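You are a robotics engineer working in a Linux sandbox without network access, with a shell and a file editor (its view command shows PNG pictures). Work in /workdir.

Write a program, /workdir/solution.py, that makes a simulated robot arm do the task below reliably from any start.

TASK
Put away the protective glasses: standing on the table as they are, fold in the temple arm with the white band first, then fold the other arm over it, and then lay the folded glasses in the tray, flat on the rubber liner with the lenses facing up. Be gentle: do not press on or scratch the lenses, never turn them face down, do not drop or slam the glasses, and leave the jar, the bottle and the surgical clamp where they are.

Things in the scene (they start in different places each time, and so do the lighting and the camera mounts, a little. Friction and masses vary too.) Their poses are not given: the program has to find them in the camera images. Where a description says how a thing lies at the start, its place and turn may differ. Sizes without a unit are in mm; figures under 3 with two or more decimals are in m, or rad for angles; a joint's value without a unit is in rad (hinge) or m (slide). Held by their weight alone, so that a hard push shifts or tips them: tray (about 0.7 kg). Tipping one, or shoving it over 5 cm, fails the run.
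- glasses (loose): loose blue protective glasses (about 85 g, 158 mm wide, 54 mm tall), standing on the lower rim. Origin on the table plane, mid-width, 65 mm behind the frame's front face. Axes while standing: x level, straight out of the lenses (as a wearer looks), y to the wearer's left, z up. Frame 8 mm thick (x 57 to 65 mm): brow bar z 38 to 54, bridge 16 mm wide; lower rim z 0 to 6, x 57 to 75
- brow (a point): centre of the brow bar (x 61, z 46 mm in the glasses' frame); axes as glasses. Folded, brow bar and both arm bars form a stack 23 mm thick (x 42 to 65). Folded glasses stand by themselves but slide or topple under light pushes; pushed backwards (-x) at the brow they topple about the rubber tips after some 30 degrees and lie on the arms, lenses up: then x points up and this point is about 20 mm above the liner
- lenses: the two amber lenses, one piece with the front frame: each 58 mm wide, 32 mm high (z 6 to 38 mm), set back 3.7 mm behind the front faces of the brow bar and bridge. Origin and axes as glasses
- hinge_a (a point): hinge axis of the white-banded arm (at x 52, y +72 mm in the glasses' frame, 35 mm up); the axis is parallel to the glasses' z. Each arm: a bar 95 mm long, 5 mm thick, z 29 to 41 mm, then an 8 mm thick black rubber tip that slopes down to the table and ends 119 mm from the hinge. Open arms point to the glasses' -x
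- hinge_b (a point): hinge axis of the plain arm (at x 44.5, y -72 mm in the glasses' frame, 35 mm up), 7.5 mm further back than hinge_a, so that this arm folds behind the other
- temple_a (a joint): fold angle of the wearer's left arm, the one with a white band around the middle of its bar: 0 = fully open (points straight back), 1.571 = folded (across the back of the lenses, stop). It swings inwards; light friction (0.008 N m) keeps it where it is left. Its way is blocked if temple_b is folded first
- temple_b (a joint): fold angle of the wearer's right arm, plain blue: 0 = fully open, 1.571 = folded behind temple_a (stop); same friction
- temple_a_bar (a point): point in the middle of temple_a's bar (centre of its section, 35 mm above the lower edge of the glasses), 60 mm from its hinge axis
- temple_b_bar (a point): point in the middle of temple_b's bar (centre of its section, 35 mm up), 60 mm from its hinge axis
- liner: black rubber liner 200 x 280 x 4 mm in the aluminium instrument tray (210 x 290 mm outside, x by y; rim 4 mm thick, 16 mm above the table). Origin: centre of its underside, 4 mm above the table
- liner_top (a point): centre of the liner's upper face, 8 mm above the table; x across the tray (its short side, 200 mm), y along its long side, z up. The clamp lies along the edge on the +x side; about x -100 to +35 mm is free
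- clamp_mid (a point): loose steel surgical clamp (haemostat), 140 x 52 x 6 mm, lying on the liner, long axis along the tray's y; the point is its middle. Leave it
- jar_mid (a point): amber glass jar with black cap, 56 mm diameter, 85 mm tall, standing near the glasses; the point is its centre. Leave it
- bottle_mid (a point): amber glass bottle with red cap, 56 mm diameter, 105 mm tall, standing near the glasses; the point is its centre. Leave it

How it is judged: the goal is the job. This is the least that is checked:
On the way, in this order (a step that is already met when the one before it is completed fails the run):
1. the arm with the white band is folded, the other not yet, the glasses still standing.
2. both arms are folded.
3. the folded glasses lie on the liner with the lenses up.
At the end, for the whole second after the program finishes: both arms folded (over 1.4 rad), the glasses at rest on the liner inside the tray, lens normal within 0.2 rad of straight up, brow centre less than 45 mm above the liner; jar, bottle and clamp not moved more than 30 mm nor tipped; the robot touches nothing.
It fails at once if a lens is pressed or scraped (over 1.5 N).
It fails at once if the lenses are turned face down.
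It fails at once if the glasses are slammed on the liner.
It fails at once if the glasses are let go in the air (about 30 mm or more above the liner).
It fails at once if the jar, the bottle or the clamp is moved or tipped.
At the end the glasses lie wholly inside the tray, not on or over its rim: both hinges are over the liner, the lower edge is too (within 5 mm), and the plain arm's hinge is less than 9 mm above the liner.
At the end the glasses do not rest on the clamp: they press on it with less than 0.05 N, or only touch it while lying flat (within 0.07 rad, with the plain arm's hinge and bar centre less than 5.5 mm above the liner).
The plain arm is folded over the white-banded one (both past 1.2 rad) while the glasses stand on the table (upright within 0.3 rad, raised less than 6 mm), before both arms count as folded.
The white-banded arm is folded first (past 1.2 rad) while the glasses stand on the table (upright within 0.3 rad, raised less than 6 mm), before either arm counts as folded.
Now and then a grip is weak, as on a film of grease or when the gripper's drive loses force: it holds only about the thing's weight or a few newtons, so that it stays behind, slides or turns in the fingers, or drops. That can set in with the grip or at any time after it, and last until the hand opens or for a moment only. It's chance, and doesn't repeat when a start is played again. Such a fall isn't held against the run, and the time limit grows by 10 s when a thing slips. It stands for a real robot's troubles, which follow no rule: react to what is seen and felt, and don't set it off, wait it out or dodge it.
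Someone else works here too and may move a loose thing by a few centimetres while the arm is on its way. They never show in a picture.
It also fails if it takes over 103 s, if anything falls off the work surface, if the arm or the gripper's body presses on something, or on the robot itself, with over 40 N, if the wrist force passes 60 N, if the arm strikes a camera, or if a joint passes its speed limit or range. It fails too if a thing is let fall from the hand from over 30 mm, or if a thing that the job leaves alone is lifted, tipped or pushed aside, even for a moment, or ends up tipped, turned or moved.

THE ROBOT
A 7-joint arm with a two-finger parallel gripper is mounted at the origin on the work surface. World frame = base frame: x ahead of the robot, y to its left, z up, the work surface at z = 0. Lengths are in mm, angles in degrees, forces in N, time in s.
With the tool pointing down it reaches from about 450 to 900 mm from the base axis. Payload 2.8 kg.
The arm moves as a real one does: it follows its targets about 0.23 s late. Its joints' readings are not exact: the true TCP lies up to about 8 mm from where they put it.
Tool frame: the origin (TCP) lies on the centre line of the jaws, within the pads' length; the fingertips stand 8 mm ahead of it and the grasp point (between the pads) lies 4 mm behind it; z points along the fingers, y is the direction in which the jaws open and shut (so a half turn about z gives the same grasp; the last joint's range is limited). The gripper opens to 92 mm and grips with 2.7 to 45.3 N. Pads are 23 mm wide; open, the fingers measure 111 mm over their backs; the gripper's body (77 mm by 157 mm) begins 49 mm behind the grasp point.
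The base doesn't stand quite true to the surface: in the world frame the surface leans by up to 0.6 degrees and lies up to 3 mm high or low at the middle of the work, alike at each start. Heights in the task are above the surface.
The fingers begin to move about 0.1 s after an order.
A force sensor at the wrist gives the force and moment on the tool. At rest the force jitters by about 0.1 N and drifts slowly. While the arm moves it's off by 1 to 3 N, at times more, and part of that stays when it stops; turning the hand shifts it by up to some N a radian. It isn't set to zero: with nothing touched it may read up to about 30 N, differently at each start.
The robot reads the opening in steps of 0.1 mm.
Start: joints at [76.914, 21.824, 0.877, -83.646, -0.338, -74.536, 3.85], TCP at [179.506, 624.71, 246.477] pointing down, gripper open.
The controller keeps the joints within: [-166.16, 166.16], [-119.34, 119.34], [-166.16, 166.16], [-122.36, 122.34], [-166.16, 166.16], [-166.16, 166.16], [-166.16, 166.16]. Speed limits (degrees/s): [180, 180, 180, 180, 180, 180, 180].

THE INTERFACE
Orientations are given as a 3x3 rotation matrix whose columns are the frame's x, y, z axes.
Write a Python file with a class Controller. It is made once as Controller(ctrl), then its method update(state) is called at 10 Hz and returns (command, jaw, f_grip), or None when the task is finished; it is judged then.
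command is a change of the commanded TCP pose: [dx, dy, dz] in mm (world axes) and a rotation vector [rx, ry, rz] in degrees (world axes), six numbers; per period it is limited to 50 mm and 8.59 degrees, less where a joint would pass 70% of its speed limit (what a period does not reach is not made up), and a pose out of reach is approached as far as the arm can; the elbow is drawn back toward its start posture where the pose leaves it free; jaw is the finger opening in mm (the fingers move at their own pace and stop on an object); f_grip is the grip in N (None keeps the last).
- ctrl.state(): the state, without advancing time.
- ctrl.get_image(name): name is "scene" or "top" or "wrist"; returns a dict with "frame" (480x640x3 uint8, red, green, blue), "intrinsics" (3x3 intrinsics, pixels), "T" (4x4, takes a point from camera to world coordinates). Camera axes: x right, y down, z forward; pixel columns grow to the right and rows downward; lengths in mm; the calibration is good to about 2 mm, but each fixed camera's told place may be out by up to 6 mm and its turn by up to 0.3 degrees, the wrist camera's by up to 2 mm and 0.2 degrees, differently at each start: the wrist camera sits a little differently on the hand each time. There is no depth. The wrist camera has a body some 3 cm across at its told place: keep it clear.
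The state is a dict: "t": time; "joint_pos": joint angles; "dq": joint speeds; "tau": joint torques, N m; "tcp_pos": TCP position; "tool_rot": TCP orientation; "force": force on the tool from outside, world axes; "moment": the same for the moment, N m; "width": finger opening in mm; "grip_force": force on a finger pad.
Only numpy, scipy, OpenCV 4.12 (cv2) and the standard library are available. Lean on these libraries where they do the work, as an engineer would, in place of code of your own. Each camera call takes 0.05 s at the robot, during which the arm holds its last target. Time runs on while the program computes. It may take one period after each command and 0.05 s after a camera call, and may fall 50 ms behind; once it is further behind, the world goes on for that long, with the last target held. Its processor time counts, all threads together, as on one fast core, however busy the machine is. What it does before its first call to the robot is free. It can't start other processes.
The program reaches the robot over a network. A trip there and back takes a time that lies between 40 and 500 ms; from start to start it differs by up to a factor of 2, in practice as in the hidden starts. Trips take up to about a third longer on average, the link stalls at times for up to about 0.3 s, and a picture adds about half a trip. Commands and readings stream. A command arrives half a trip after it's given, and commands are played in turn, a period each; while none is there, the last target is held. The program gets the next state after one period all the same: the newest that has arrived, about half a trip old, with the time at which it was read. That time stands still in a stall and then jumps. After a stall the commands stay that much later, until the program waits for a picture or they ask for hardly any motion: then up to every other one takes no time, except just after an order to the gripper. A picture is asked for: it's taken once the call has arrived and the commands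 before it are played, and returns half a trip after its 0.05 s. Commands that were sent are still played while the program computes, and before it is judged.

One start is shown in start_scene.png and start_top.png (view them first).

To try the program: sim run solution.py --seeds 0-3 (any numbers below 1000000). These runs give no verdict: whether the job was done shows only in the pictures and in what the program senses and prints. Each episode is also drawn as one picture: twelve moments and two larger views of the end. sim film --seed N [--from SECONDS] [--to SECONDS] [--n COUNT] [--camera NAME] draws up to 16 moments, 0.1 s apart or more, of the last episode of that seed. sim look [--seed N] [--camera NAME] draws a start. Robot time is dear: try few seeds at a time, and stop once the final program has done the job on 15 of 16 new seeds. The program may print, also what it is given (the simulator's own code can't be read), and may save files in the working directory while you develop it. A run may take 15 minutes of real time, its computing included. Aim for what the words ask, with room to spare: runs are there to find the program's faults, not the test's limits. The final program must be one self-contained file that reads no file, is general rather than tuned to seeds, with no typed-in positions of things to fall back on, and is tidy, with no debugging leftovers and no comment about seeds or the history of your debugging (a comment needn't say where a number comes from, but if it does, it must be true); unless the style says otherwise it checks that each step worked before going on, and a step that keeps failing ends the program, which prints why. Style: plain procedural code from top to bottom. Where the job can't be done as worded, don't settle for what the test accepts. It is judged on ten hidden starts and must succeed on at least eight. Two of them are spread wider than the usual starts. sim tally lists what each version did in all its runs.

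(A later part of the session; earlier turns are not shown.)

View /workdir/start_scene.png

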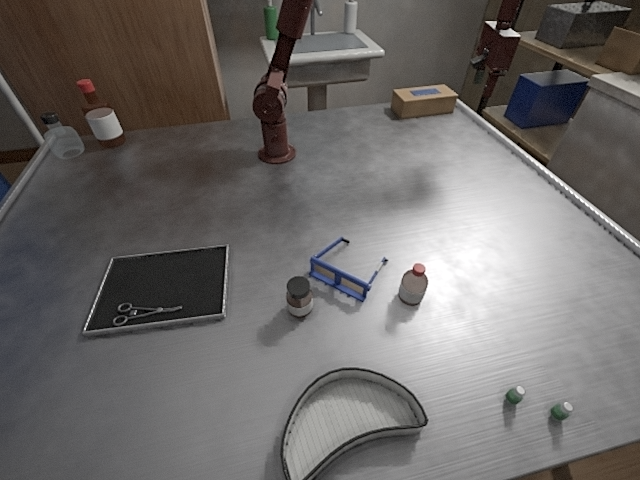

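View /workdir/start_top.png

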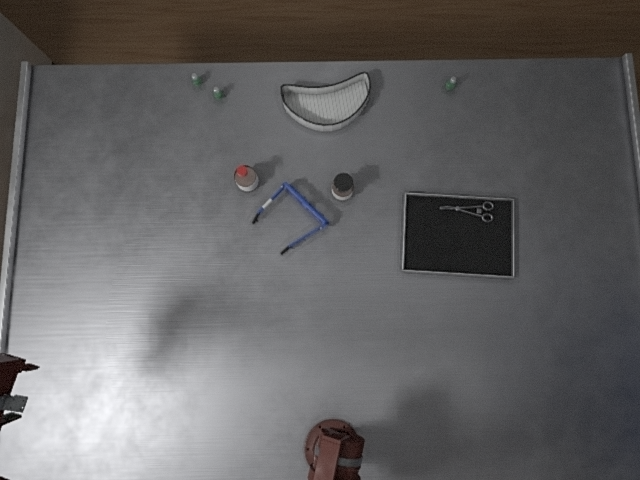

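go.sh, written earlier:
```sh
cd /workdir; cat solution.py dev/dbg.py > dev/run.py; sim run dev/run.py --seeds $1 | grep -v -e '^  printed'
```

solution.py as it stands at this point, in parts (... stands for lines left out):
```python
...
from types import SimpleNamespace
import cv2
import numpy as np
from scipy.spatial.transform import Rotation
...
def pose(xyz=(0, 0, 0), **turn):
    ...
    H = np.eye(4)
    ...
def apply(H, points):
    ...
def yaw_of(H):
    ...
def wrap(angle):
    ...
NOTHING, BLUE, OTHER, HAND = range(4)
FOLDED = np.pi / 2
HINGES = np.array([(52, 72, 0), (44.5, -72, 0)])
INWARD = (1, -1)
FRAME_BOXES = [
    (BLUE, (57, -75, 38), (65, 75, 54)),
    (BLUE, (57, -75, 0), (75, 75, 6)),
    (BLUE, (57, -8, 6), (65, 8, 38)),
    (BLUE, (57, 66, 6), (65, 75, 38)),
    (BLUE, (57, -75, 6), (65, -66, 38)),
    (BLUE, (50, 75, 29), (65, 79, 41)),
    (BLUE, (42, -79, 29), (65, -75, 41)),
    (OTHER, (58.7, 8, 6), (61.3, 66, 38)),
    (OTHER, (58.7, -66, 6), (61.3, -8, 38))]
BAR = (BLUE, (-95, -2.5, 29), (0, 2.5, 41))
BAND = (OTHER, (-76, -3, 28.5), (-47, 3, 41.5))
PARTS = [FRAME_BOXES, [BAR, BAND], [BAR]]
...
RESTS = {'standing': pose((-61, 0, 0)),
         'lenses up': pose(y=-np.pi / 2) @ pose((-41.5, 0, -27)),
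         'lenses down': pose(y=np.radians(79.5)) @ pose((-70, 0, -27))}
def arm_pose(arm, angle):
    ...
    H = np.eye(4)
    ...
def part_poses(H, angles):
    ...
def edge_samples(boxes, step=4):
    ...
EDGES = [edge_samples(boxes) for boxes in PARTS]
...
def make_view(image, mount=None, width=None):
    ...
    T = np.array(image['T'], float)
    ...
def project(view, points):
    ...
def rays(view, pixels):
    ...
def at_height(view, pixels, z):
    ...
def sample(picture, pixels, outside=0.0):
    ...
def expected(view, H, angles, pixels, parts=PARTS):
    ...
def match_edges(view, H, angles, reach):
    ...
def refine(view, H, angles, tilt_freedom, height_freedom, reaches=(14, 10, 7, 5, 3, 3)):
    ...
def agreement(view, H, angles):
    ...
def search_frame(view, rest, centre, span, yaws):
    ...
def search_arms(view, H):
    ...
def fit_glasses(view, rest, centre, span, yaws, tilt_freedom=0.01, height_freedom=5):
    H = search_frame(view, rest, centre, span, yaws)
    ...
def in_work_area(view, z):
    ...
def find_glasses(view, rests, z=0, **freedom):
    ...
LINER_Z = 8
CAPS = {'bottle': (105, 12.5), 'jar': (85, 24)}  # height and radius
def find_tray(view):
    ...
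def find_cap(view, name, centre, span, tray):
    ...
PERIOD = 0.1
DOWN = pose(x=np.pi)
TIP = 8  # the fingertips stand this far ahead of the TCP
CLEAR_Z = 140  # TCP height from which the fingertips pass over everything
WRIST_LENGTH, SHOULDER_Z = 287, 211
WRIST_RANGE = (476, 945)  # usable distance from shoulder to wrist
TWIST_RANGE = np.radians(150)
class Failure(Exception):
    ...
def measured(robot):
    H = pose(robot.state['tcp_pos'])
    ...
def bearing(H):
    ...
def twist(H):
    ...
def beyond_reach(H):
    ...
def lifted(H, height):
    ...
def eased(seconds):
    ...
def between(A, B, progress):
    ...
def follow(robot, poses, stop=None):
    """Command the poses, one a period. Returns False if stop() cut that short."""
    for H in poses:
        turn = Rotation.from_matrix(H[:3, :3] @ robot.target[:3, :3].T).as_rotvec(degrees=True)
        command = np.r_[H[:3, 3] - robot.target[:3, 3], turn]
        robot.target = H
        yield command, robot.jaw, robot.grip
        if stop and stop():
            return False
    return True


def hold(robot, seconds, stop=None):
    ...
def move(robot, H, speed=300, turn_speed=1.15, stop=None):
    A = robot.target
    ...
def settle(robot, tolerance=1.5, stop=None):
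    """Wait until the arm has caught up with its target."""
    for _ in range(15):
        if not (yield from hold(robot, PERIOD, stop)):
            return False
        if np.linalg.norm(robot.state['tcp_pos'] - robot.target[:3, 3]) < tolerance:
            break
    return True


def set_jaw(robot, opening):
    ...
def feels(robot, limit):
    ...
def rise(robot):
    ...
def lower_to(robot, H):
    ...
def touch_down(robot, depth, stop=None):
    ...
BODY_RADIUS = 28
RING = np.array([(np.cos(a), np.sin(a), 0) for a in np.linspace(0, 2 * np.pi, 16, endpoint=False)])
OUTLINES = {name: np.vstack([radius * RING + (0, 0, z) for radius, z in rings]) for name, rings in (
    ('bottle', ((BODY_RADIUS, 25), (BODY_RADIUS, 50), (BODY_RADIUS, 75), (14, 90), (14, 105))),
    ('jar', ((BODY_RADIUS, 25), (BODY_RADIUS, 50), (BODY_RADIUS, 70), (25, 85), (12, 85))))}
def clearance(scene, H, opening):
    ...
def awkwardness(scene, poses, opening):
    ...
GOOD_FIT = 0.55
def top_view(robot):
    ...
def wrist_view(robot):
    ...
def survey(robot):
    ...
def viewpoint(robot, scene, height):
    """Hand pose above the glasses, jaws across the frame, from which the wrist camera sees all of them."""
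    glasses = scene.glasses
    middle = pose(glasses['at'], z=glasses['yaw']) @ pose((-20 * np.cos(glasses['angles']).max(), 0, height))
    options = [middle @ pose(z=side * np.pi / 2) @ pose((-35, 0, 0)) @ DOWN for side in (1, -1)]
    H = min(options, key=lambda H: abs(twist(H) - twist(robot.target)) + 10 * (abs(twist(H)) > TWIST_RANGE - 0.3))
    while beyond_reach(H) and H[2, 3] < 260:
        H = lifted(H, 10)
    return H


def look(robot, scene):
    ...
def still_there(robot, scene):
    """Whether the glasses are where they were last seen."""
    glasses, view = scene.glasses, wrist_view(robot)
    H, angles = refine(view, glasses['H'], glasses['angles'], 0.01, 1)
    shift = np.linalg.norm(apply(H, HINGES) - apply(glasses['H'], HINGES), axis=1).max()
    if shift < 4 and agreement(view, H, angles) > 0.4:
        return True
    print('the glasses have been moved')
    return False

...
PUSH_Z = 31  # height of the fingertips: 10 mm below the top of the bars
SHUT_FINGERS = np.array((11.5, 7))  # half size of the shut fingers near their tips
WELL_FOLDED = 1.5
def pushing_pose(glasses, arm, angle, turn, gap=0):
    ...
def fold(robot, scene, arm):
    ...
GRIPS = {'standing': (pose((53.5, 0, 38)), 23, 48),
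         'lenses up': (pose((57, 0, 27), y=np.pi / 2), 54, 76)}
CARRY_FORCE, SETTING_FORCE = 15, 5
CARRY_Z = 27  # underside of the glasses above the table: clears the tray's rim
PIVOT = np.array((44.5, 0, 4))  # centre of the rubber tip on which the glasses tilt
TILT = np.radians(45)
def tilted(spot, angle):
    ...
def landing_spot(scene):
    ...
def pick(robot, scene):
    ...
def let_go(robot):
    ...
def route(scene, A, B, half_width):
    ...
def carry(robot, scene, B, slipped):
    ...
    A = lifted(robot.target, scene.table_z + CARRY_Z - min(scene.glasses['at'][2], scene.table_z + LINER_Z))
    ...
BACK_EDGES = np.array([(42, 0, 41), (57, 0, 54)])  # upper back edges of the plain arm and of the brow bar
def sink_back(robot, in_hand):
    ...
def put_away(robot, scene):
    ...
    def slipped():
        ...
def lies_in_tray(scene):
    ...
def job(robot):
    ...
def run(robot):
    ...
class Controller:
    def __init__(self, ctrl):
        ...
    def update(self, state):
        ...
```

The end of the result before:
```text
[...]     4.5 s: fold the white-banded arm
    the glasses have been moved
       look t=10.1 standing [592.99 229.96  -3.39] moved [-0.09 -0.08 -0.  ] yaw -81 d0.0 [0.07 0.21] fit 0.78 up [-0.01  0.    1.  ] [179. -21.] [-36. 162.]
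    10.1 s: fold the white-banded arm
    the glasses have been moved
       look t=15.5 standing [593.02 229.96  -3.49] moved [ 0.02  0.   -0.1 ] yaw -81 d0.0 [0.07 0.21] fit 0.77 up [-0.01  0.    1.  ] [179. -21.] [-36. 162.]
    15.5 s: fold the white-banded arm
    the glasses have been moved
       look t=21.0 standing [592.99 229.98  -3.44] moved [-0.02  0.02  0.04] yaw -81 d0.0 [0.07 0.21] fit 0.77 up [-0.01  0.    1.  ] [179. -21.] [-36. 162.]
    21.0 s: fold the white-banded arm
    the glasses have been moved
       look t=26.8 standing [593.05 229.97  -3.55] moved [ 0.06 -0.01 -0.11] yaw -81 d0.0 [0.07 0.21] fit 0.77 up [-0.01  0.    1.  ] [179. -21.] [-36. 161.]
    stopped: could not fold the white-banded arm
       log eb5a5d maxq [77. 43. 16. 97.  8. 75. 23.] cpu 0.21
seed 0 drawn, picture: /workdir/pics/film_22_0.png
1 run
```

```bash
cd /workdir; cat > dev/show.py <<'E'
import sys,pickle; sys.path.insert(0,'.')
from solution import *
L=pickle.load(open(f'log/run_{sys.argv[1]}.pkl','rb')); G=dict(L['g']); out=[]; g=None
sel=[int(a) for a in sys.argv[2:]]
for k,(n,im,st,tg) in enumerate(L['im']):
    g=G.get(k,g)
    if k<2 or (sel and k not in sel): continue
    v=make_view(im,L['mount'] if n=='wrist' else None,st['width']); o=im['frame'][...,::-1].copy()
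    cv2.drawContours(o,cv2.findContours(v['hidden'].astype(np.uint8),cv2.RETR_LIST,cv2.CHAIN_APPROX_NONE)[0],-1,(0,255,0))
    if g:
        for p in project(v,np.vstack([apply(P,e[0]) for P,e in zip(part_poses(g['H'],g['angles']),EDGES)])): cv2.circle(o,(int(round(p[0])),int(round(p[1]))),0,(0,255,255))
        H,a=refine(v,g['H'],g['angles'],0.01,1); print(k,(apply(H,HINGES)-apply(g['H'],HINGES)).round(1).tolist(),a.round(2),round(agreement(v,H,a),2),round(agreement(v,g['H'],g['angles']),2))
    cv2.putText(o,f"{k} t={st['t']:.1f}",(5,20),0,0.6,(0,0,255),2); out.append(o)
out=out[:12]
while len(out)%3: out.append(out[0]*0)
cv2.imwrite('m.png',np.vstack([np.hstack(out[i:i+3]) for i in range(0,len(out),3)]))
E
python3 dev/show.py eb5a5d 2 3 5
```

View /workdir/m.png

```text
2 [[0.0, -0.0, -0.0], [0.0, 0.0, -0.1]] [0.07 0.2 ] 0.78 0.78
3 [[-0.3, -3.6, 0.1], [-1.0, 10.3, -0.0]] [0.17 0.21] 0.81 0.77
5 [[-0.4, -3.8, 0.0], [-1.1, 8.5, -0.1]] [0.16 0.21] 0.82 0.76
```

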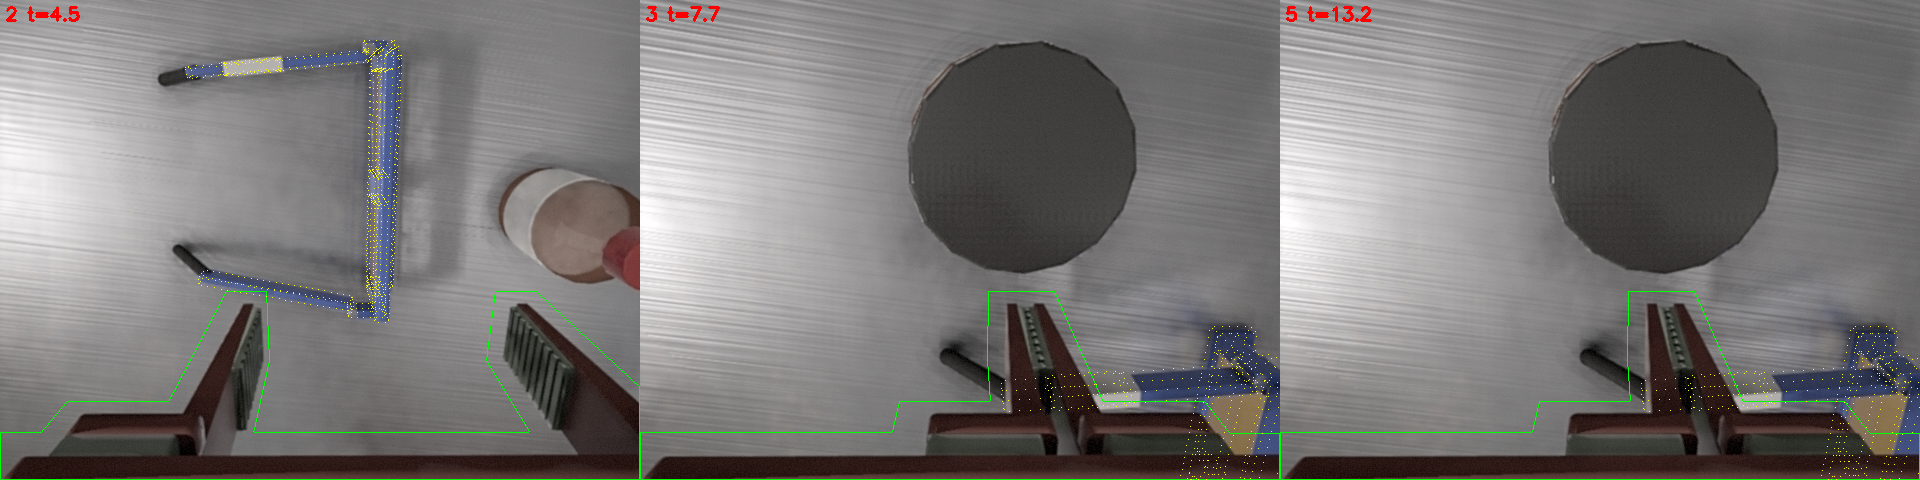

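```bash
cd /workdir; python3 - <<'E'
s=open('solution.py').read()
i=s.index("    glasses, view = scene.glasses, wrist_view(robot)"); j=s.index("        return True\n    print('the glasses have been moved')")
s=s[:i]+"    if agreement(wrist_view(robot), scene.glasses['H'], scene.glasses['angles']) > 0.45:\n"+s[j:]
s=s.replace("pose((-35, 0, 0))","pose((-28, 0, 0))")
open('solution.py','w').write(s)
E
bash dev/go.sh 0; python3 dev/show.py eb5a5d
```

View /workdir/m.png

```text
seed 0: ran (79.55 s, 0.17 s of it while the program computed)
  peaks (forces smoothed over 0.04 s; joint_speed as a share of its limit): {'wrist_N': 6.11, 'joint_speed': 0.26}
       look t=4.5 standing [593.03 230.09  -3.49] moved [-1.03  8.23 -3.49] yaw -81 d0.4 [0.08 0.2 ] fit 0.77 up [-0.01 -0.    1.  ] [179. -21.] [-36. 161.]
    4.5 s: fold the white-banded arm
       look t=15.0 standing [592.41 229.27  -4.39] moved [-0.62 -0.82 -0.9 ] yaw -81 d0.0 [1.58 0.2 ] fit 0.77 up [ 0. -0.  1.] [179. -20.] [-37. 162.]
    15.0 s: fold the plain arm
       look t=25.4 standing [593.79 227.45 -14.39] moved [ 1.37 -1.82 -9.99] yaw -81 d0.0 [1.53 1.57] fit 0.81 up [-0.01 -0.    1.  ] [177. -21.] [-39. 161.]
    25.4 s: lay the glasses in the tray
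    the glasses slipped
       look t=58.0 standing [ 401.34 -205.2     8.56] moved [-192.44 -432.65   22.95] yaw -176 d-94.9 [1.55 1.58] fit 0.84 up [ 0.01 -0.    1.  ] [-148. -302.] [-311. -532.]
    58.0 s: lay the glasses in the tray
       look t=77.9 lenses up [ 429.78 -201.73    7.97] moved [-1.27  0.09  3.46] yaw -172 d1.8 [1.57 1.57] fit 0.91 up [ 1.    0.01 -0.  ] [  36. -285.] [  38. -501.] in tray [-42.75 -24.76  -0.03]
    77.9 s: the folded glasses lie in the tray, lenses up
       log eb5a5d maxq [ 77.  43.  28. 118.  17.  96.  75.] cpu 0.18
seed 0 drawn, picture: /workdir/pics/film_23_0.png
1 run
2 [[-0.0, 0.0, -0.0], [0.0, -0.1, -0.0]] [0.08 0.2 ] 0.77 0.77
3 [[-0.5, -3.6, 0.1], [-1.2, 9.6, -0.1]] [0.17 0.2 ] 0.82 0.77
4 [[0.1, -0.1, -0.2], [0.0, 0.2, 0.0]] [1.58 0.2 ] 0.77 0.77
5 [[-0.3, -2.3, 0.1], [-0.3, -2.6, -0.1]] [1.58 0.23] 0.74 0.69
6 [[-0.2, 0.1, -0.2], [-0.1, -0.1, -0.1]] [1.54 1.57] 0.82 0.81
7 [[-2.5, -2.6, -0.3], [-2.5, -2.7, -0.3]] [1.51 1.55] 0.76 0.58
8 [[0.0, 0.0, 0.0], [0.0, 0.0, 0.0]] [1.53 1.57] 0.0 0.0
9 [[0.0, 0.0, 0.0], [0.0, 0.0, 0.0]] [1.53 1.57] 0.0 0.0
10 [[0.0, 0.0, 0.0], [0.0, 0.0, 0.0]] [1.53 1.57] 0.0 0.0
11 [[-0.1, 0.1, 0.1], [0.0, 0.1, -0.0]] [1.55 1.58] 0.83 0.84
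12 [[-1.0, 0.0, -0.2], [-0.7, 0.0, -0.3]] [1.59 1.59] 0.81 0.7
13 [[0.0, -0.1, 0.3], [-0.1, -0.1, -0.1]] [1.57 1.57] 0.91 0.91
```

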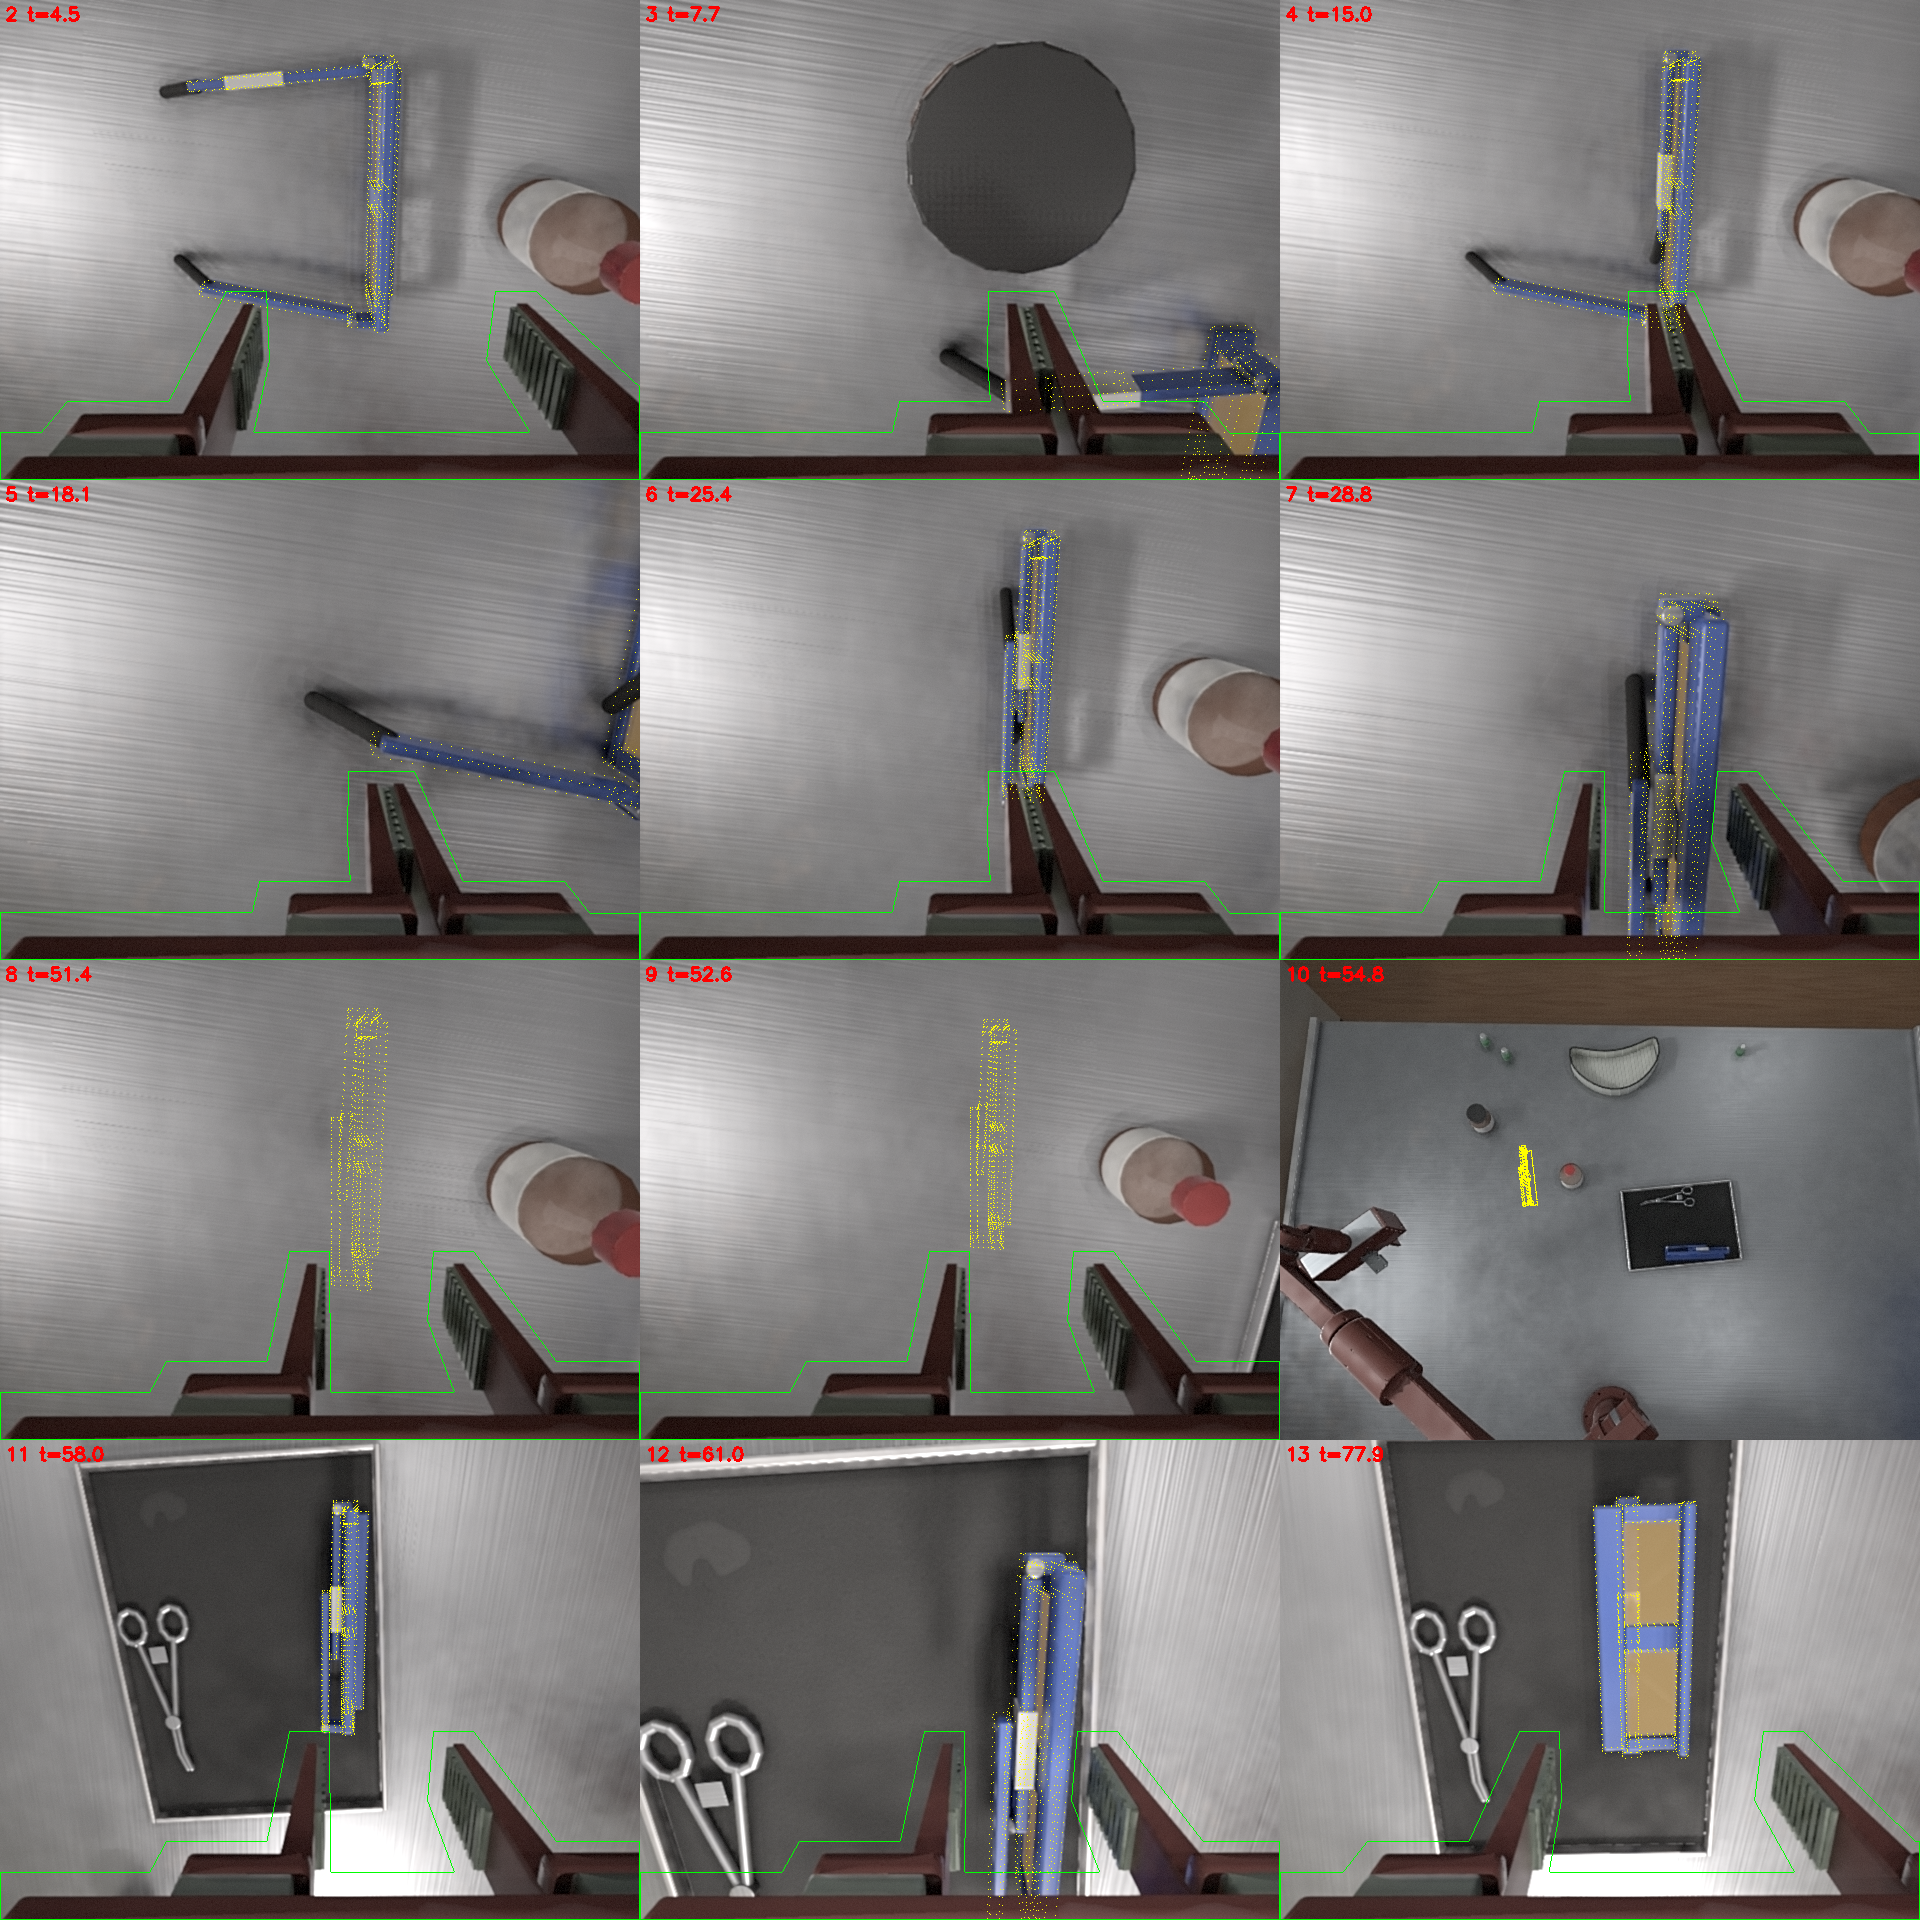

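```bash
cd /workdir; cat > dev/tr.py <<'E'
import sys,pickle,numpy as np
np.set_printoptions(precision=1,suppress=True,linewidth=170)
L=pickle.load(open(f'log/run_{sys.argv[1]}.pkl','rb')); a,b=map(float,sys.argv[2:4]); n=int(sys.argv[4]) if len(sys.argv)>4 else 2
for st,tg,j,g,c in L['st'][::n]:
    if a<=st['t']<=b: print(f"{st['t']:.2f}",tg[:3,3],st['tcp_pos']-tg[:3,3],f"tilt {np.degrees(np.arccos(min(1,-st['tool_rot'][2,2]))):.0f}",st['force'],f"jaw {j:.1f} w {st['width']:.1f} g {g} {st['grip_force']:.1f}")
E
python3 dev/tr.py eb5a5d 28 49 3; echo;  python3 dev/tr.py eb5a5d 66 76 2; sim film --seed 0 --from 70.5 --to 75.5 --n 16 --camera wrist
```

```text
28.15 [592.7 234.5  23.7] [ 0.   0.  10.8] tilt 1 [  9.3  12.5 -23.8] jaw 48.0 w 48.0 g 5 0.0
28.42 [592.7 234.5  23.7] [-0.1 -0.   2.4] tilt 1 [  8.5  12.3 -22.8] jaw 48.0 w 48.0 g 5 0.0
28.76 [592.7 234.5  23.7] [0.  0.  0.2] tilt 1 [  9.   12.5 -23. ] jaw 48.0 w 48.0 g 5 0.0
29.33 [592.7 234.5  23.7] [0. 0. 0.] tilt 1 [  8.9  12.4 -23. ] jaw 39.0 w 48.0 g 5 0.0
29.63 [592.7 234.5  23.7] [-0.  0. -0.] tilt 1 [  8.9  12.4 -23.2] jaw 30.0 w 39.6 g 5 0.0
29.92 [592.7 234.5  23.7] [-0. -0. -0.] tilt 1 [  9.   12.6 -23.1] jaw 21.0 w 30.8 g 5 0.0
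30.15 [592.7 234.5  23.7] [-0.1  0.3 -0.1] tilt 1 [  8.8  12.9 -22.8] jaw 0.0 w 24.5 g 5 0.2
30.53 [592.7 234.5  23.7] [-0.   0.2 -0.1] tilt 1 [  8.9  12.7 -22.8] jaw 0.0 w 22.7 g 15 5.0
30.83 [592.7 234.5  23.7] [-0.   0.  -0.1] tilt 1 [  8.9  12.8 -22.4] jaw 0.0 w 22.0 g 15 15.0
31.13 [592.7 234.5  29.1] [-0.   0.  -5.5] tilt 1 [  8.7  12.7 -22.2] jaw 0.0 w 22.0 g 15 15.0
31.43 [592.7 234.5  40.7] [ -0.    0.  -17.1] tilt 1 [  8.8  12.8 -22.2] jaw 0.0 w 22.0 g 15 15.0
31.73 [592.7 234.5  52.3] [ -1.9  -1.  -23.8] tilt 1 [  9.   12.7 -23.8] jaw 0.0 w 22.0 g 15 15.0
32.02 [592.7 234.5  61. ] [ -0.5  -0.4 -19.9] tilt 1 [  8.7  12.7 -23.9] jaw 0.0 w 22.0 g 15 15.0
32.33 [592.7 234.5  61.6] [ 0.  -0.1 -8.3] tilt 1 [  8.8  12.1 -24.6] jaw 0.0 w 22.0 g 15 15.0
32.63 [595.4 234.7  61.6] [-2.6 -0.2 -1.2] tilt 1 [  9.   11.9 -24. ] jaw 0.0 w 22.0 g 15 15.0
32.92 [609.5 235.6  61.6] [-16.2  -1.    0.2] tilt 1 [  8.5  12.2 -24.1] jaw 0.0 w 22.0 g 15 15.0
33.23 [635.  233.7  61.6] [-34.7   2.4   1.6] tilt 1 [  9.1  12.4 -24.1] jaw 0.0 w 22.0 g 15 15.0
33.52 [669.4 221.8  61.6] [-50.2  13.8   0.3] tilt 1 [  8.2  12.3 -23.8] jaw 0.0 w 22.0 g 15 15.0
33.83 [704.5 191.9  61.6] [-54.6  37.5   0. ] tilt 0 [  9.8  11.9 -24. ] jaw 0.0 w 22.0 g 15 15.0
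34.12 [730.  145.1  61.6] [-44.9  65.8   0. ] tilt 1 [  8.9  12.1 -23.8] jaw 0.0 w 22.0 g 15 15.0
34.39 [742.2  92.6  61.6] [-29.2  85.5  -0. ] tilt 0 [  8.   11.  -24.6] jaw 0.0 w 22.0 g 15 15.0
34.72 [744.3  38.6  61.5] [-9.2 86.8  0. ] tilt 0 [  9.4  11.  -23.4] jaw 0.0 w 22.0 g 15 15.0
35.03 [737.9 -15.   61.5] [ 5.5 88.7  0.1] tilt 0 [  9.6  10.8 -25.1] jaw 0.0 w 22.0 g 15 15.0
35.33 [723.9 -67.2  61.5] [19.1 87.  -1.7] tilt 0 [  9.   10.4 -23.7] jaw 0.0 w 22.0 g 15 15.0
35.62 [ 702.2 -116.7   61.5] [31.8 84.6 -0.5] tilt 0 [  8.9  10.5 -23.4] jaw 0.0 w 22.0 g 15 15.0
35.93 [ 671.6 -161.2   61.5] [45.2 76.4  0.1] tilt 0 [  8.   10.5 -23.5] jaw 0.0 w 22.0 g 15 15.0
36.22 [ 631.6 -197.4   61.5] [61.9 67.1  0.1] tilt 0 [  7.4   9.1 -24.5] jaw 0.0 w 22.0 g 15 15.0
36.53 [ 582.8 -219.9   61.5] [75.3 45.3  0.2] tilt 0 [  9.7   9.1 -24.1] jaw 0.0 w 22.0 g 15 15.0
36.83 [ 533.9 -225.4   61.5] [82.1 19.2  0.3] tilt 0 [  7.9   9.6 -24.1] jaw 0.0 w 22.0 g 15 15.0
37.12 [ 494.4 -219.2   61.5] [71.5 -5.3  0.5] tilt 0 [  7.2   8.6 -23.6] jaw 0.0 w 22.0 g 15 15.0
37.43 [ 466.4 -210.1   61.5] [ 52.4 -15.2   0.7] tilt 0 [  7.6   9.3 -24.4] jaw 0.0 w 22.0 g 15 15.0
37.73 [ 450.  -202.8   61.5] [ 33.  -14.6   0.5] tilt 0 [  7.7   9.3 -23.6] jaw 0.0 w 22.0 g 15 15.0
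38.03 [ 444.5 -200.3   61.5] [16.5 -5.7  0.2] tilt 0 [  6.5   9.8 -24. ] jaw 0.0 w 22.0 g 15 15.0
38.33 [ 443.2 -200.5   60.6] [ 5.2 -0.8  1. ] tilt 0 [  7.6   9.7 -23.7] jaw 0.0 w 22.0 g 15 15.0
38.63 [ 439.7 -200.9   58.3] [4.5 0.3 3.2] tilt 1 [  6.7   9.7 -24.5] jaw 0.0 w 22.0 g 15 15.0
38.93 [ 435.8 -201.4   55.7] [6.4 0.8 4.1] tilt 6 [  7.3   9.7 -24.1] jaw 0.0 w 22.0 g 15 15.0
39.23 [ 431.8 -201.8   53. ] [ 6.1 -0.5  4.2] tilt 15 [  6.6  10.2 -24.3] jaw 0.0 w 22.0 g 15 15.0
39.52 [ 428.  -202.2   50.4] [ 6.2 -0.6  4.2] tilt 24 [  7.1   9.6 -24.1] jaw 0.0 w 22.0 g 15 15.0
39.83 [ 425.9 -202.4   49. ] [4.8 0.2 2.8] tilt 33 [  7.1   9.4 -24.1] jaw 0.0 w 22.0 g 15 15.0
40.12 [ 425.8 -202.4   48.9] [1.9 0.1 0.6] tilt 41 [  6.9   9.6 -24.4] jaw 0.0 w 22.0 g 5 15.0
40.42 [ 425.8 -202.4   48.9] [0.4 0.1 0. ] tilt 45 [  6.8   9.7 -24. ] jaw 0.0 w 22.7 g 5 5.0
40.73 [ 425.8 -202.4   48.1] [ 0.1 -0.2  0.6] tilt 45 [  6.8   9.6 -23.8] jaw 0.0 w 22.7 g 5 5.0
41.03 [ 425.8 -202.4   46.9] [ 0.7 -0.2  0.9] tilt 45 [  6.6   9.7 -24. ] jaw 0.0 w 22.7 g 5 5.0
41.33 [ 425.8 -202.4   45.7] [ 0.2 -0.   1.9] tilt 45 [  7.1   9.6 -24. ] jaw 0.0 w 22.7 g 5 5.0
41.63 [ 425.8 -202.4   44.5] [-0.1  0.   2.1] tilt 45 [  6.9   9.7 -24.2] jaw 0.0 w 22.7 g 5 5.0
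41.93 [ 425.8 -202.4   43.3] [-0.  0.  2.] tilt 45 [  7.    9.4 -23.9] jaw 0.0 w 22.7 g 5 5.0
42.23 [ 425.8 -202.4   42.1] [0.  0.  2.1] tilt 45 [  7.2   9.6 -24.1] jaw 0.0 w 22.7 g 5 5.0
42.53 [ 425.8 -202.4   40.9] [0.1 0.  2.2] tilt 45 [  6.7   9.3 -24. ] jaw 0.0 w 22.7 g 5 5.0
42.83 [ 425.8 -202.4   39.7] [ 0.1 -0.   2.4] tilt 45 [  7.2   9.6 -24. ] jaw 0.0 w 22.7 g 5 5.0
43.12 [ 425.8 -202.4   38.5] [ 0.2 -0.   2.7] tilt 45 [  6.8   9.7 -24. ] jaw 0.0 w 22.7 g 5 5.0
43.43 [ 425.8 -202.4   37.3] [ 0.2 -0.   2.4] tilt 45 [  6.8   9.6 -24.1] jaw 0.0 w 22.7 g 5 5.0
43.73 [ 425.8 -202.4   36.1] [0.  0.  2.1] tilt 45 [  6.5   9.8 -23.9] jaw 0.0 w 22.7 g 5 5.0
44.03 [ 425.8 -202.4   34.9] [-0.  0.  2.] tilt 45 [  6.8   9.1 -23.9] jaw 0.0 w 22.7 g 5 5.0
44.33 [ 425.8 -202.4   33.7] [-0.   0.   2.1] tilt 45 [  6.5   9.4 -24.2] jaw 0.0 w 22.7 g 5 5.0
44.63 [ 425.8 -202.4   32.5] [-0.   0.   2.2] tilt 45 [  6.9   9.2 -24.1] jaw 0.0 w 22.7 g 5 5.0
44.93 [ 425.8 -202.4   31.3] [-0.   0.   2.2] tilt 45 [  7.    9.7 -24.2] jaw 0.0 w 22.7 g 5 5.0
45.22 [ 425.8 -202.4   30.1] [-0.   0.   2.2] tilt 45 [  6.7   9.3 -24. ] jaw 0.0 w 22.7 g 5 5.0
45.54 [ 425.8 -202.4   28.9] [-0.   0.   1.9] tilt 45 [  6.8   9.2 -24.3] jaw 0.0 w 22.7 g 5 5.0
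45.83 [ 425.8 -202.4   27.7] [-0.   0.   1.9] tilt 45 [  6.8   9.5 -23.9] jaw 0.0 w 22.7 g 5 5.0
46.13 [ 425.8 -202.4   26.9] [-0.   0.   1.7] tilt 45 [  6.7   9.6 -23.9] jaw 0.0 w 22.7 g 5 5.0
46.43 [ 425.8 -202.4   26.9] [-0.   0.   0.6] tilt 45 [  6.8   9.7 -23.8] jaw 0.0 w 22.7 g 5 5.0
46.73 [ 425.8 -202.4   26.9] [0.  0.  0.2] tilt 45 [  6.7   9.7 -22.8] jaw 0.0 w 22.7 g 5 5.0
47.03 [ 425.8 -202.4   26.9] [-0.   0.1  0.1] tilt 45 [  6.8  10.  -22.5] jaw 28.7 w 22.6 g 5 5.0
47.33 [ 425.8 -202.4   26.9] [ 0.1 -0.1 -0.2] tilt 45 [  6.9   9.5 -23. ] jaw 34.7 w 26.8 g 5 0.0
47.63 [ 425.8 -202.4   26.9] [ 0.1 -0.1 -0.3] tilt 45 [  6.7   9.4 -23.3] jaw 40.7 w 32.8 g 5 0.0
47.92 [ 425.8 -202.4   26.9] [-0.   0.  -0.3] tilt 45 [  7.    9.4 -23.5] jaw 44.7 w 38.4 g 5 0.1
48.22 [ 425.8 -202.4   30.8] [-1.4 -0.2 -3. ] tilt 45 [  5.7   9.8 -18.9] jaw 44.7 w 44.3 g 5 2.4
48.52 [ 425.8 -202.4   75.1] [ -1.5  -0.2 -47.3] tilt 45 [  4.9   9.9 -17.4] jaw 44.7 w 44.6 g 5 3.1
48.83 [ 425.8 -202.4  125.1] [ -1.1  -0.1 -82.5] tilt 45 [  6.6   8.9 -24.2] jaw 44.7 w 44.7 g 5 0.0

66.12 [ 430.5 -201.9   52.1] [7.9 1.1 5. ] tilt 15 [  7.2   9.4 -24.4] jaw 0.0 w 21.9 g 15 15.0
66.31 [ 428.  -202.2   50.4] [8.6 1.9 5. ] tilt 21 [  6.9   9.7 -24.1] jaw 0.0 w 21.9 g 15 15.0
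66.51 [ 426.3 -202.4   49.3] [7.7 1.9 4.3] tilt 27 [  6.9   9.4 -24.2] jaw 0.0 w 21.9 g 15 15.0
66.72 [ 425.8 -202.4   48.9] [5.5 1.7 2.7] tilt 34 [  7.2   9.1 -23.4] jaw 0.0 w 21.9 g 15 15.0
66.91 [ 425.8 -202.4   48.9] [3.4 1.4 1.1] tilt 39 [  7.1  10.6 -23.8] jaw 0.0 w 21.9 g 5 15.0
67.13 [ 425.8 -202.4   48.9] [1.4 1.  0. ] tilt 43 [  7.4   9.6 -24.1] jaw 0.0 w 22.6 g 5 5.0
67.33 [ 425.8 -202.4   48.9] [ 0.4  0.4 -0. ] tilt 45 [  6.7   9.6 -23.9] jaw 0.0 w 22.6 g 5 5.0
67.53 [ 425.8 -202.4   48.9] [ 0.2 -0.1 -0.6] tilt 45 [  6.9   9.5 -24.2] jaw 0.0 w 22.6 g 5 5.0
67.72 [ 425.8 -202.4   48.1] [ 0.9 -0.3 -0. ] tilt 45 [  7.1   9.2 -24.1] jaw 0.0 w 22.6 g 5 5.0
67.92 [ 425.8 -202.4   47.3] [ 0.5 -0.2  1.3] tilt 45 [  6.9   9.3 -23.9] jaw 0.0 w 22.6 g 5 5.0
68.12 [ 425.8 -202.4   46.5] [ 0.2 -0.1  2.2] tilt 45 [  6.7   9.4 -24. ] jaw 0.0 w 22.6 g 5 5.0
68.33 [ 425.8 -202.4   45.7] [0.  0.  2.4] tilt 45 [  6.8   9.2 -24. ] jaw 0.0 w 22.6 g 5 5.0
68.53 [ 425.8 -202.4   44.9] [-0.1  0.   2.5] tilt 45 [  7.1   9.4 -24. ] jaw 0.0 w 22.6 g 5 5.0
68.73 [ 425.8 -202.4   44.1] [-0.2  0.1  2.6] tilt 45 [  6.8   9.6 -24. ] jaw 0.0 w 22.6 g 5 5.0
68.90 [ 425.8 -202.4   43.3] [-0.1  0.   2.6] tilt 45 [  6.5   9.6 -24.1] jaw 0.0 w 22.6 g 5 5.0
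69.12 [ 425.8 -202.4   42.5] [-0.   0.   2.4] tilt 45 [  6.7   9.5 -24.1] jaw 0.0 w 22.6 g 5 5.0
69.32 [ 425.8 -202.4   41.7] [-0.   0.   2.4] tilt 45 [  6.8   9.5 -24.1] jaw 0.0 w 22.6 g 5 5.0
69.52 [ 425.8 -202.4   40.9] [-0.   0.   2.4] tilt 45 [  6.9   9.5 -24.1] jaw 0.0 w 22.6 g 5 5.0
69.72 [ 425.8 -202.4   40.1] [-0.   0.   2.4] tilt 45 [  6.9   9.5 -24.1] jaw 0.0 w 22.6 g 5 5.0
69.92 [ 425.8 -202.4   39.3] [-0.   0.   2.4] tilt 45 [  7.2   9.5 -23.8] jaw 0.0 w 22.6 g 5 5.0
70.12 [ 425.8 -202.4   38.5] [-0.   0.   2.4] tilt 45 [  7.2   9.7 -24.1] jaw 0.0 w 22.6 g 5 5.0
70.30 [ 425.8 -202.4   37.7] [-0.   0.   2.5] tilt 45 [  6.8   9.4 -23.9] jaw 0.0 w 22.6 g 5 5.0
70.53 [ 425.8 -202.4   36.9] [0.  0.  2.4] tilt 45 [  7.1   9.7 -23.9] jaw 0.0 w 22.6 g 5 5.0
70.72 [ 425.8 -202.4   36.1] [0.  0.  2.5] tilt 45 [  6.8   9.6 -23.7] jaw 0.0 w 22.6 g 5 5.0
70.89 [ 425.8 -202.4   35.3] [0.1 0.1 2.9] tilt 45 [  6.8   9.8 -22.9] jaw 0.0 w 22.6 g 5 5.0
71.12 [ 425.8 -202.4   37.9] [ 0.1  0.2 -0.4] tilt 45 [  6.7  10.6 -21.8] jaw 0.0 w 22.6 g 5 5.0
71.33 [ 424.6 -202.6   36.6] [1.4 0.5 0.3] tilt 45 [  6.6  11.3 -20.6] jaw 24.3 w 22.6 g 5 5.0
71.53 [ 424.6 -202.6   36.5] [ 1.5  0.6 -0.2] tilt 45 [  6.8  11.9 -20.1] jaw 25.3 w 22.7 g 5 5.0
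71.72 [ 424.7 -202.5   36.2] [ 0.4 -0.5 -0.4] tilt 45 [  7.2   9.5 -23. ] jaw 26.8 w 24.1 g 5 0.1
71.92 [ 424.7 -202.5   35.8] [-0.5 -0.5 -0.2] tilt 45 [  7.1   9.2 -23.3] jaw 29.0 w 24.8 g 5 0.1
72.12 [ 424.6 -202.6   35.2] [-0.2 -0.6  1. ] tilt 44 [  7.2   9.3 -23.4] jaw 31.7 w 26.2 g 5 0.1
72.33 [ 424.3 -202.6   34.3] [ 0.3 -0.2  1.9] tilt 43 [  7.2   9.4 -23.3] jaw 34.9 w 28.4 g 5 0.1
72.53 [ 423.8 -202.6   33.2] [0.9 0.  2.6] tilt 41 [  7.2   9.6 -23.2] jaw 38.3 w 31.0 g 5 0.1
72.72 [ 423.1 -202.7   31.8] [1.4 0.2 3.3] tilt 40 [  7.    9.6 -23.2] jaw 41.8 w 33.8 g 5 0.1
72.92 [ 422.4 -202.8   30.6] [1.8 0.2 3.7] tilt 38 [  6.6   9.8 -23.6] jaw 45.2 w 37.0 g 5 0.2
73.12 [ 422.2 -202.8   30.5] [1.6 0.2 2.7] tilt 35 [  6.9   9.5 -23.3] jaw 48.7 w 40.4 g 5 0.2
73.32 [ 421.6 -202.9   30.1] [1.5 0.3 1.7] tilt 33 [  6.6   9.3 -23.4] jaw 52.1 w 43.9 g 5 0.2
73.53 [ 421.3 -202.9   29.6] [1.4 0.4 1.2] tilt 30 [  7.6   9.4 -23.7] jaw 55.6 w 47.5 g 5 0.2
73.73 [ 422.2 -202.8   28.9] [0.1 0.5 1.5] tilt 28 [  7.    9.8 -22.8] jaw 59.0 w 51.2 g 5 0.1
73.92 [ 422.7 -202.8   28.1] [-0.8  0.5  1.9] tilt 26 [  7.5   9.7 -23.5] jaw 62.5 w 54.5 g 5 0.1
74.12 [ 423.  -202.7   28.2] [-1.3  0.1  1.3] tilt 23 [  7.5   9.7 -23. ] jaw 65.9 w 57.9 g 5 0.1
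74.33 [ 423.1 -202.7   28.7] [-0.9 -0.   0.1] tilt 21 [  7.1   9.6 -23.6] jaw 69.4 w 61.4 g 5 0.1
74.38 [ 423.2 -202.7   29.3] [-0.8 -0.  -0.6] tilt 20 [  6.9   9.1 -23.3] jaw 72.8 w 62.1 g 5 0.1
74.72 [ 424.5 -202.6   29.7] [-1.6 -0.2 -1.3] tilt 18 [  7.2   9.6 -23.2] jaw 75.7 w 68.1 g 5 0.1
74.91 [ 425.7 -202.4   30.1] [-2.8 -0.4 -1.3] tilt 18 [  7.    9.6 -23.1] jaw 78.1 w 71.1 g 5 0.0
75.12 [ 426.7 -202.3   30.4] [-3.6 -0.6 -1.3] tilt 18 [  7.1   9.8 -23.2] jaw 80.0 w 74.5 g 5 0.0
75.33 [ 427.4 -202.2   30.6] [-4.7 -0.5 -1.2] tilt 18 [  6.9   9.8 -23.1] jaw 81.3 w 77.4 g 5 0.0
75.50 [ 427.7 -202.2   30.7] [-3.  -0.7 -0.3] tilt 18 [  7.1   9.6 -23.1] jaw 81.9 w 79.0 g 5 0.0
75.70 [ 427.8 -202.2   30.7] [-1.2 -0.5  0.5] tilt 18 [  6.9   9.4 -23.1] jaw 82.0 w 80.7 g 5 0.0
75.92 [ 427.8 -202.2   30.7] [-0.4 -0.2  0.4] tilt 18 [  6.9   9.6 -22.9] jaw 82.0 w 81.7 g 5 0.0
picture: /workdir/pics/part_0_0.png
```

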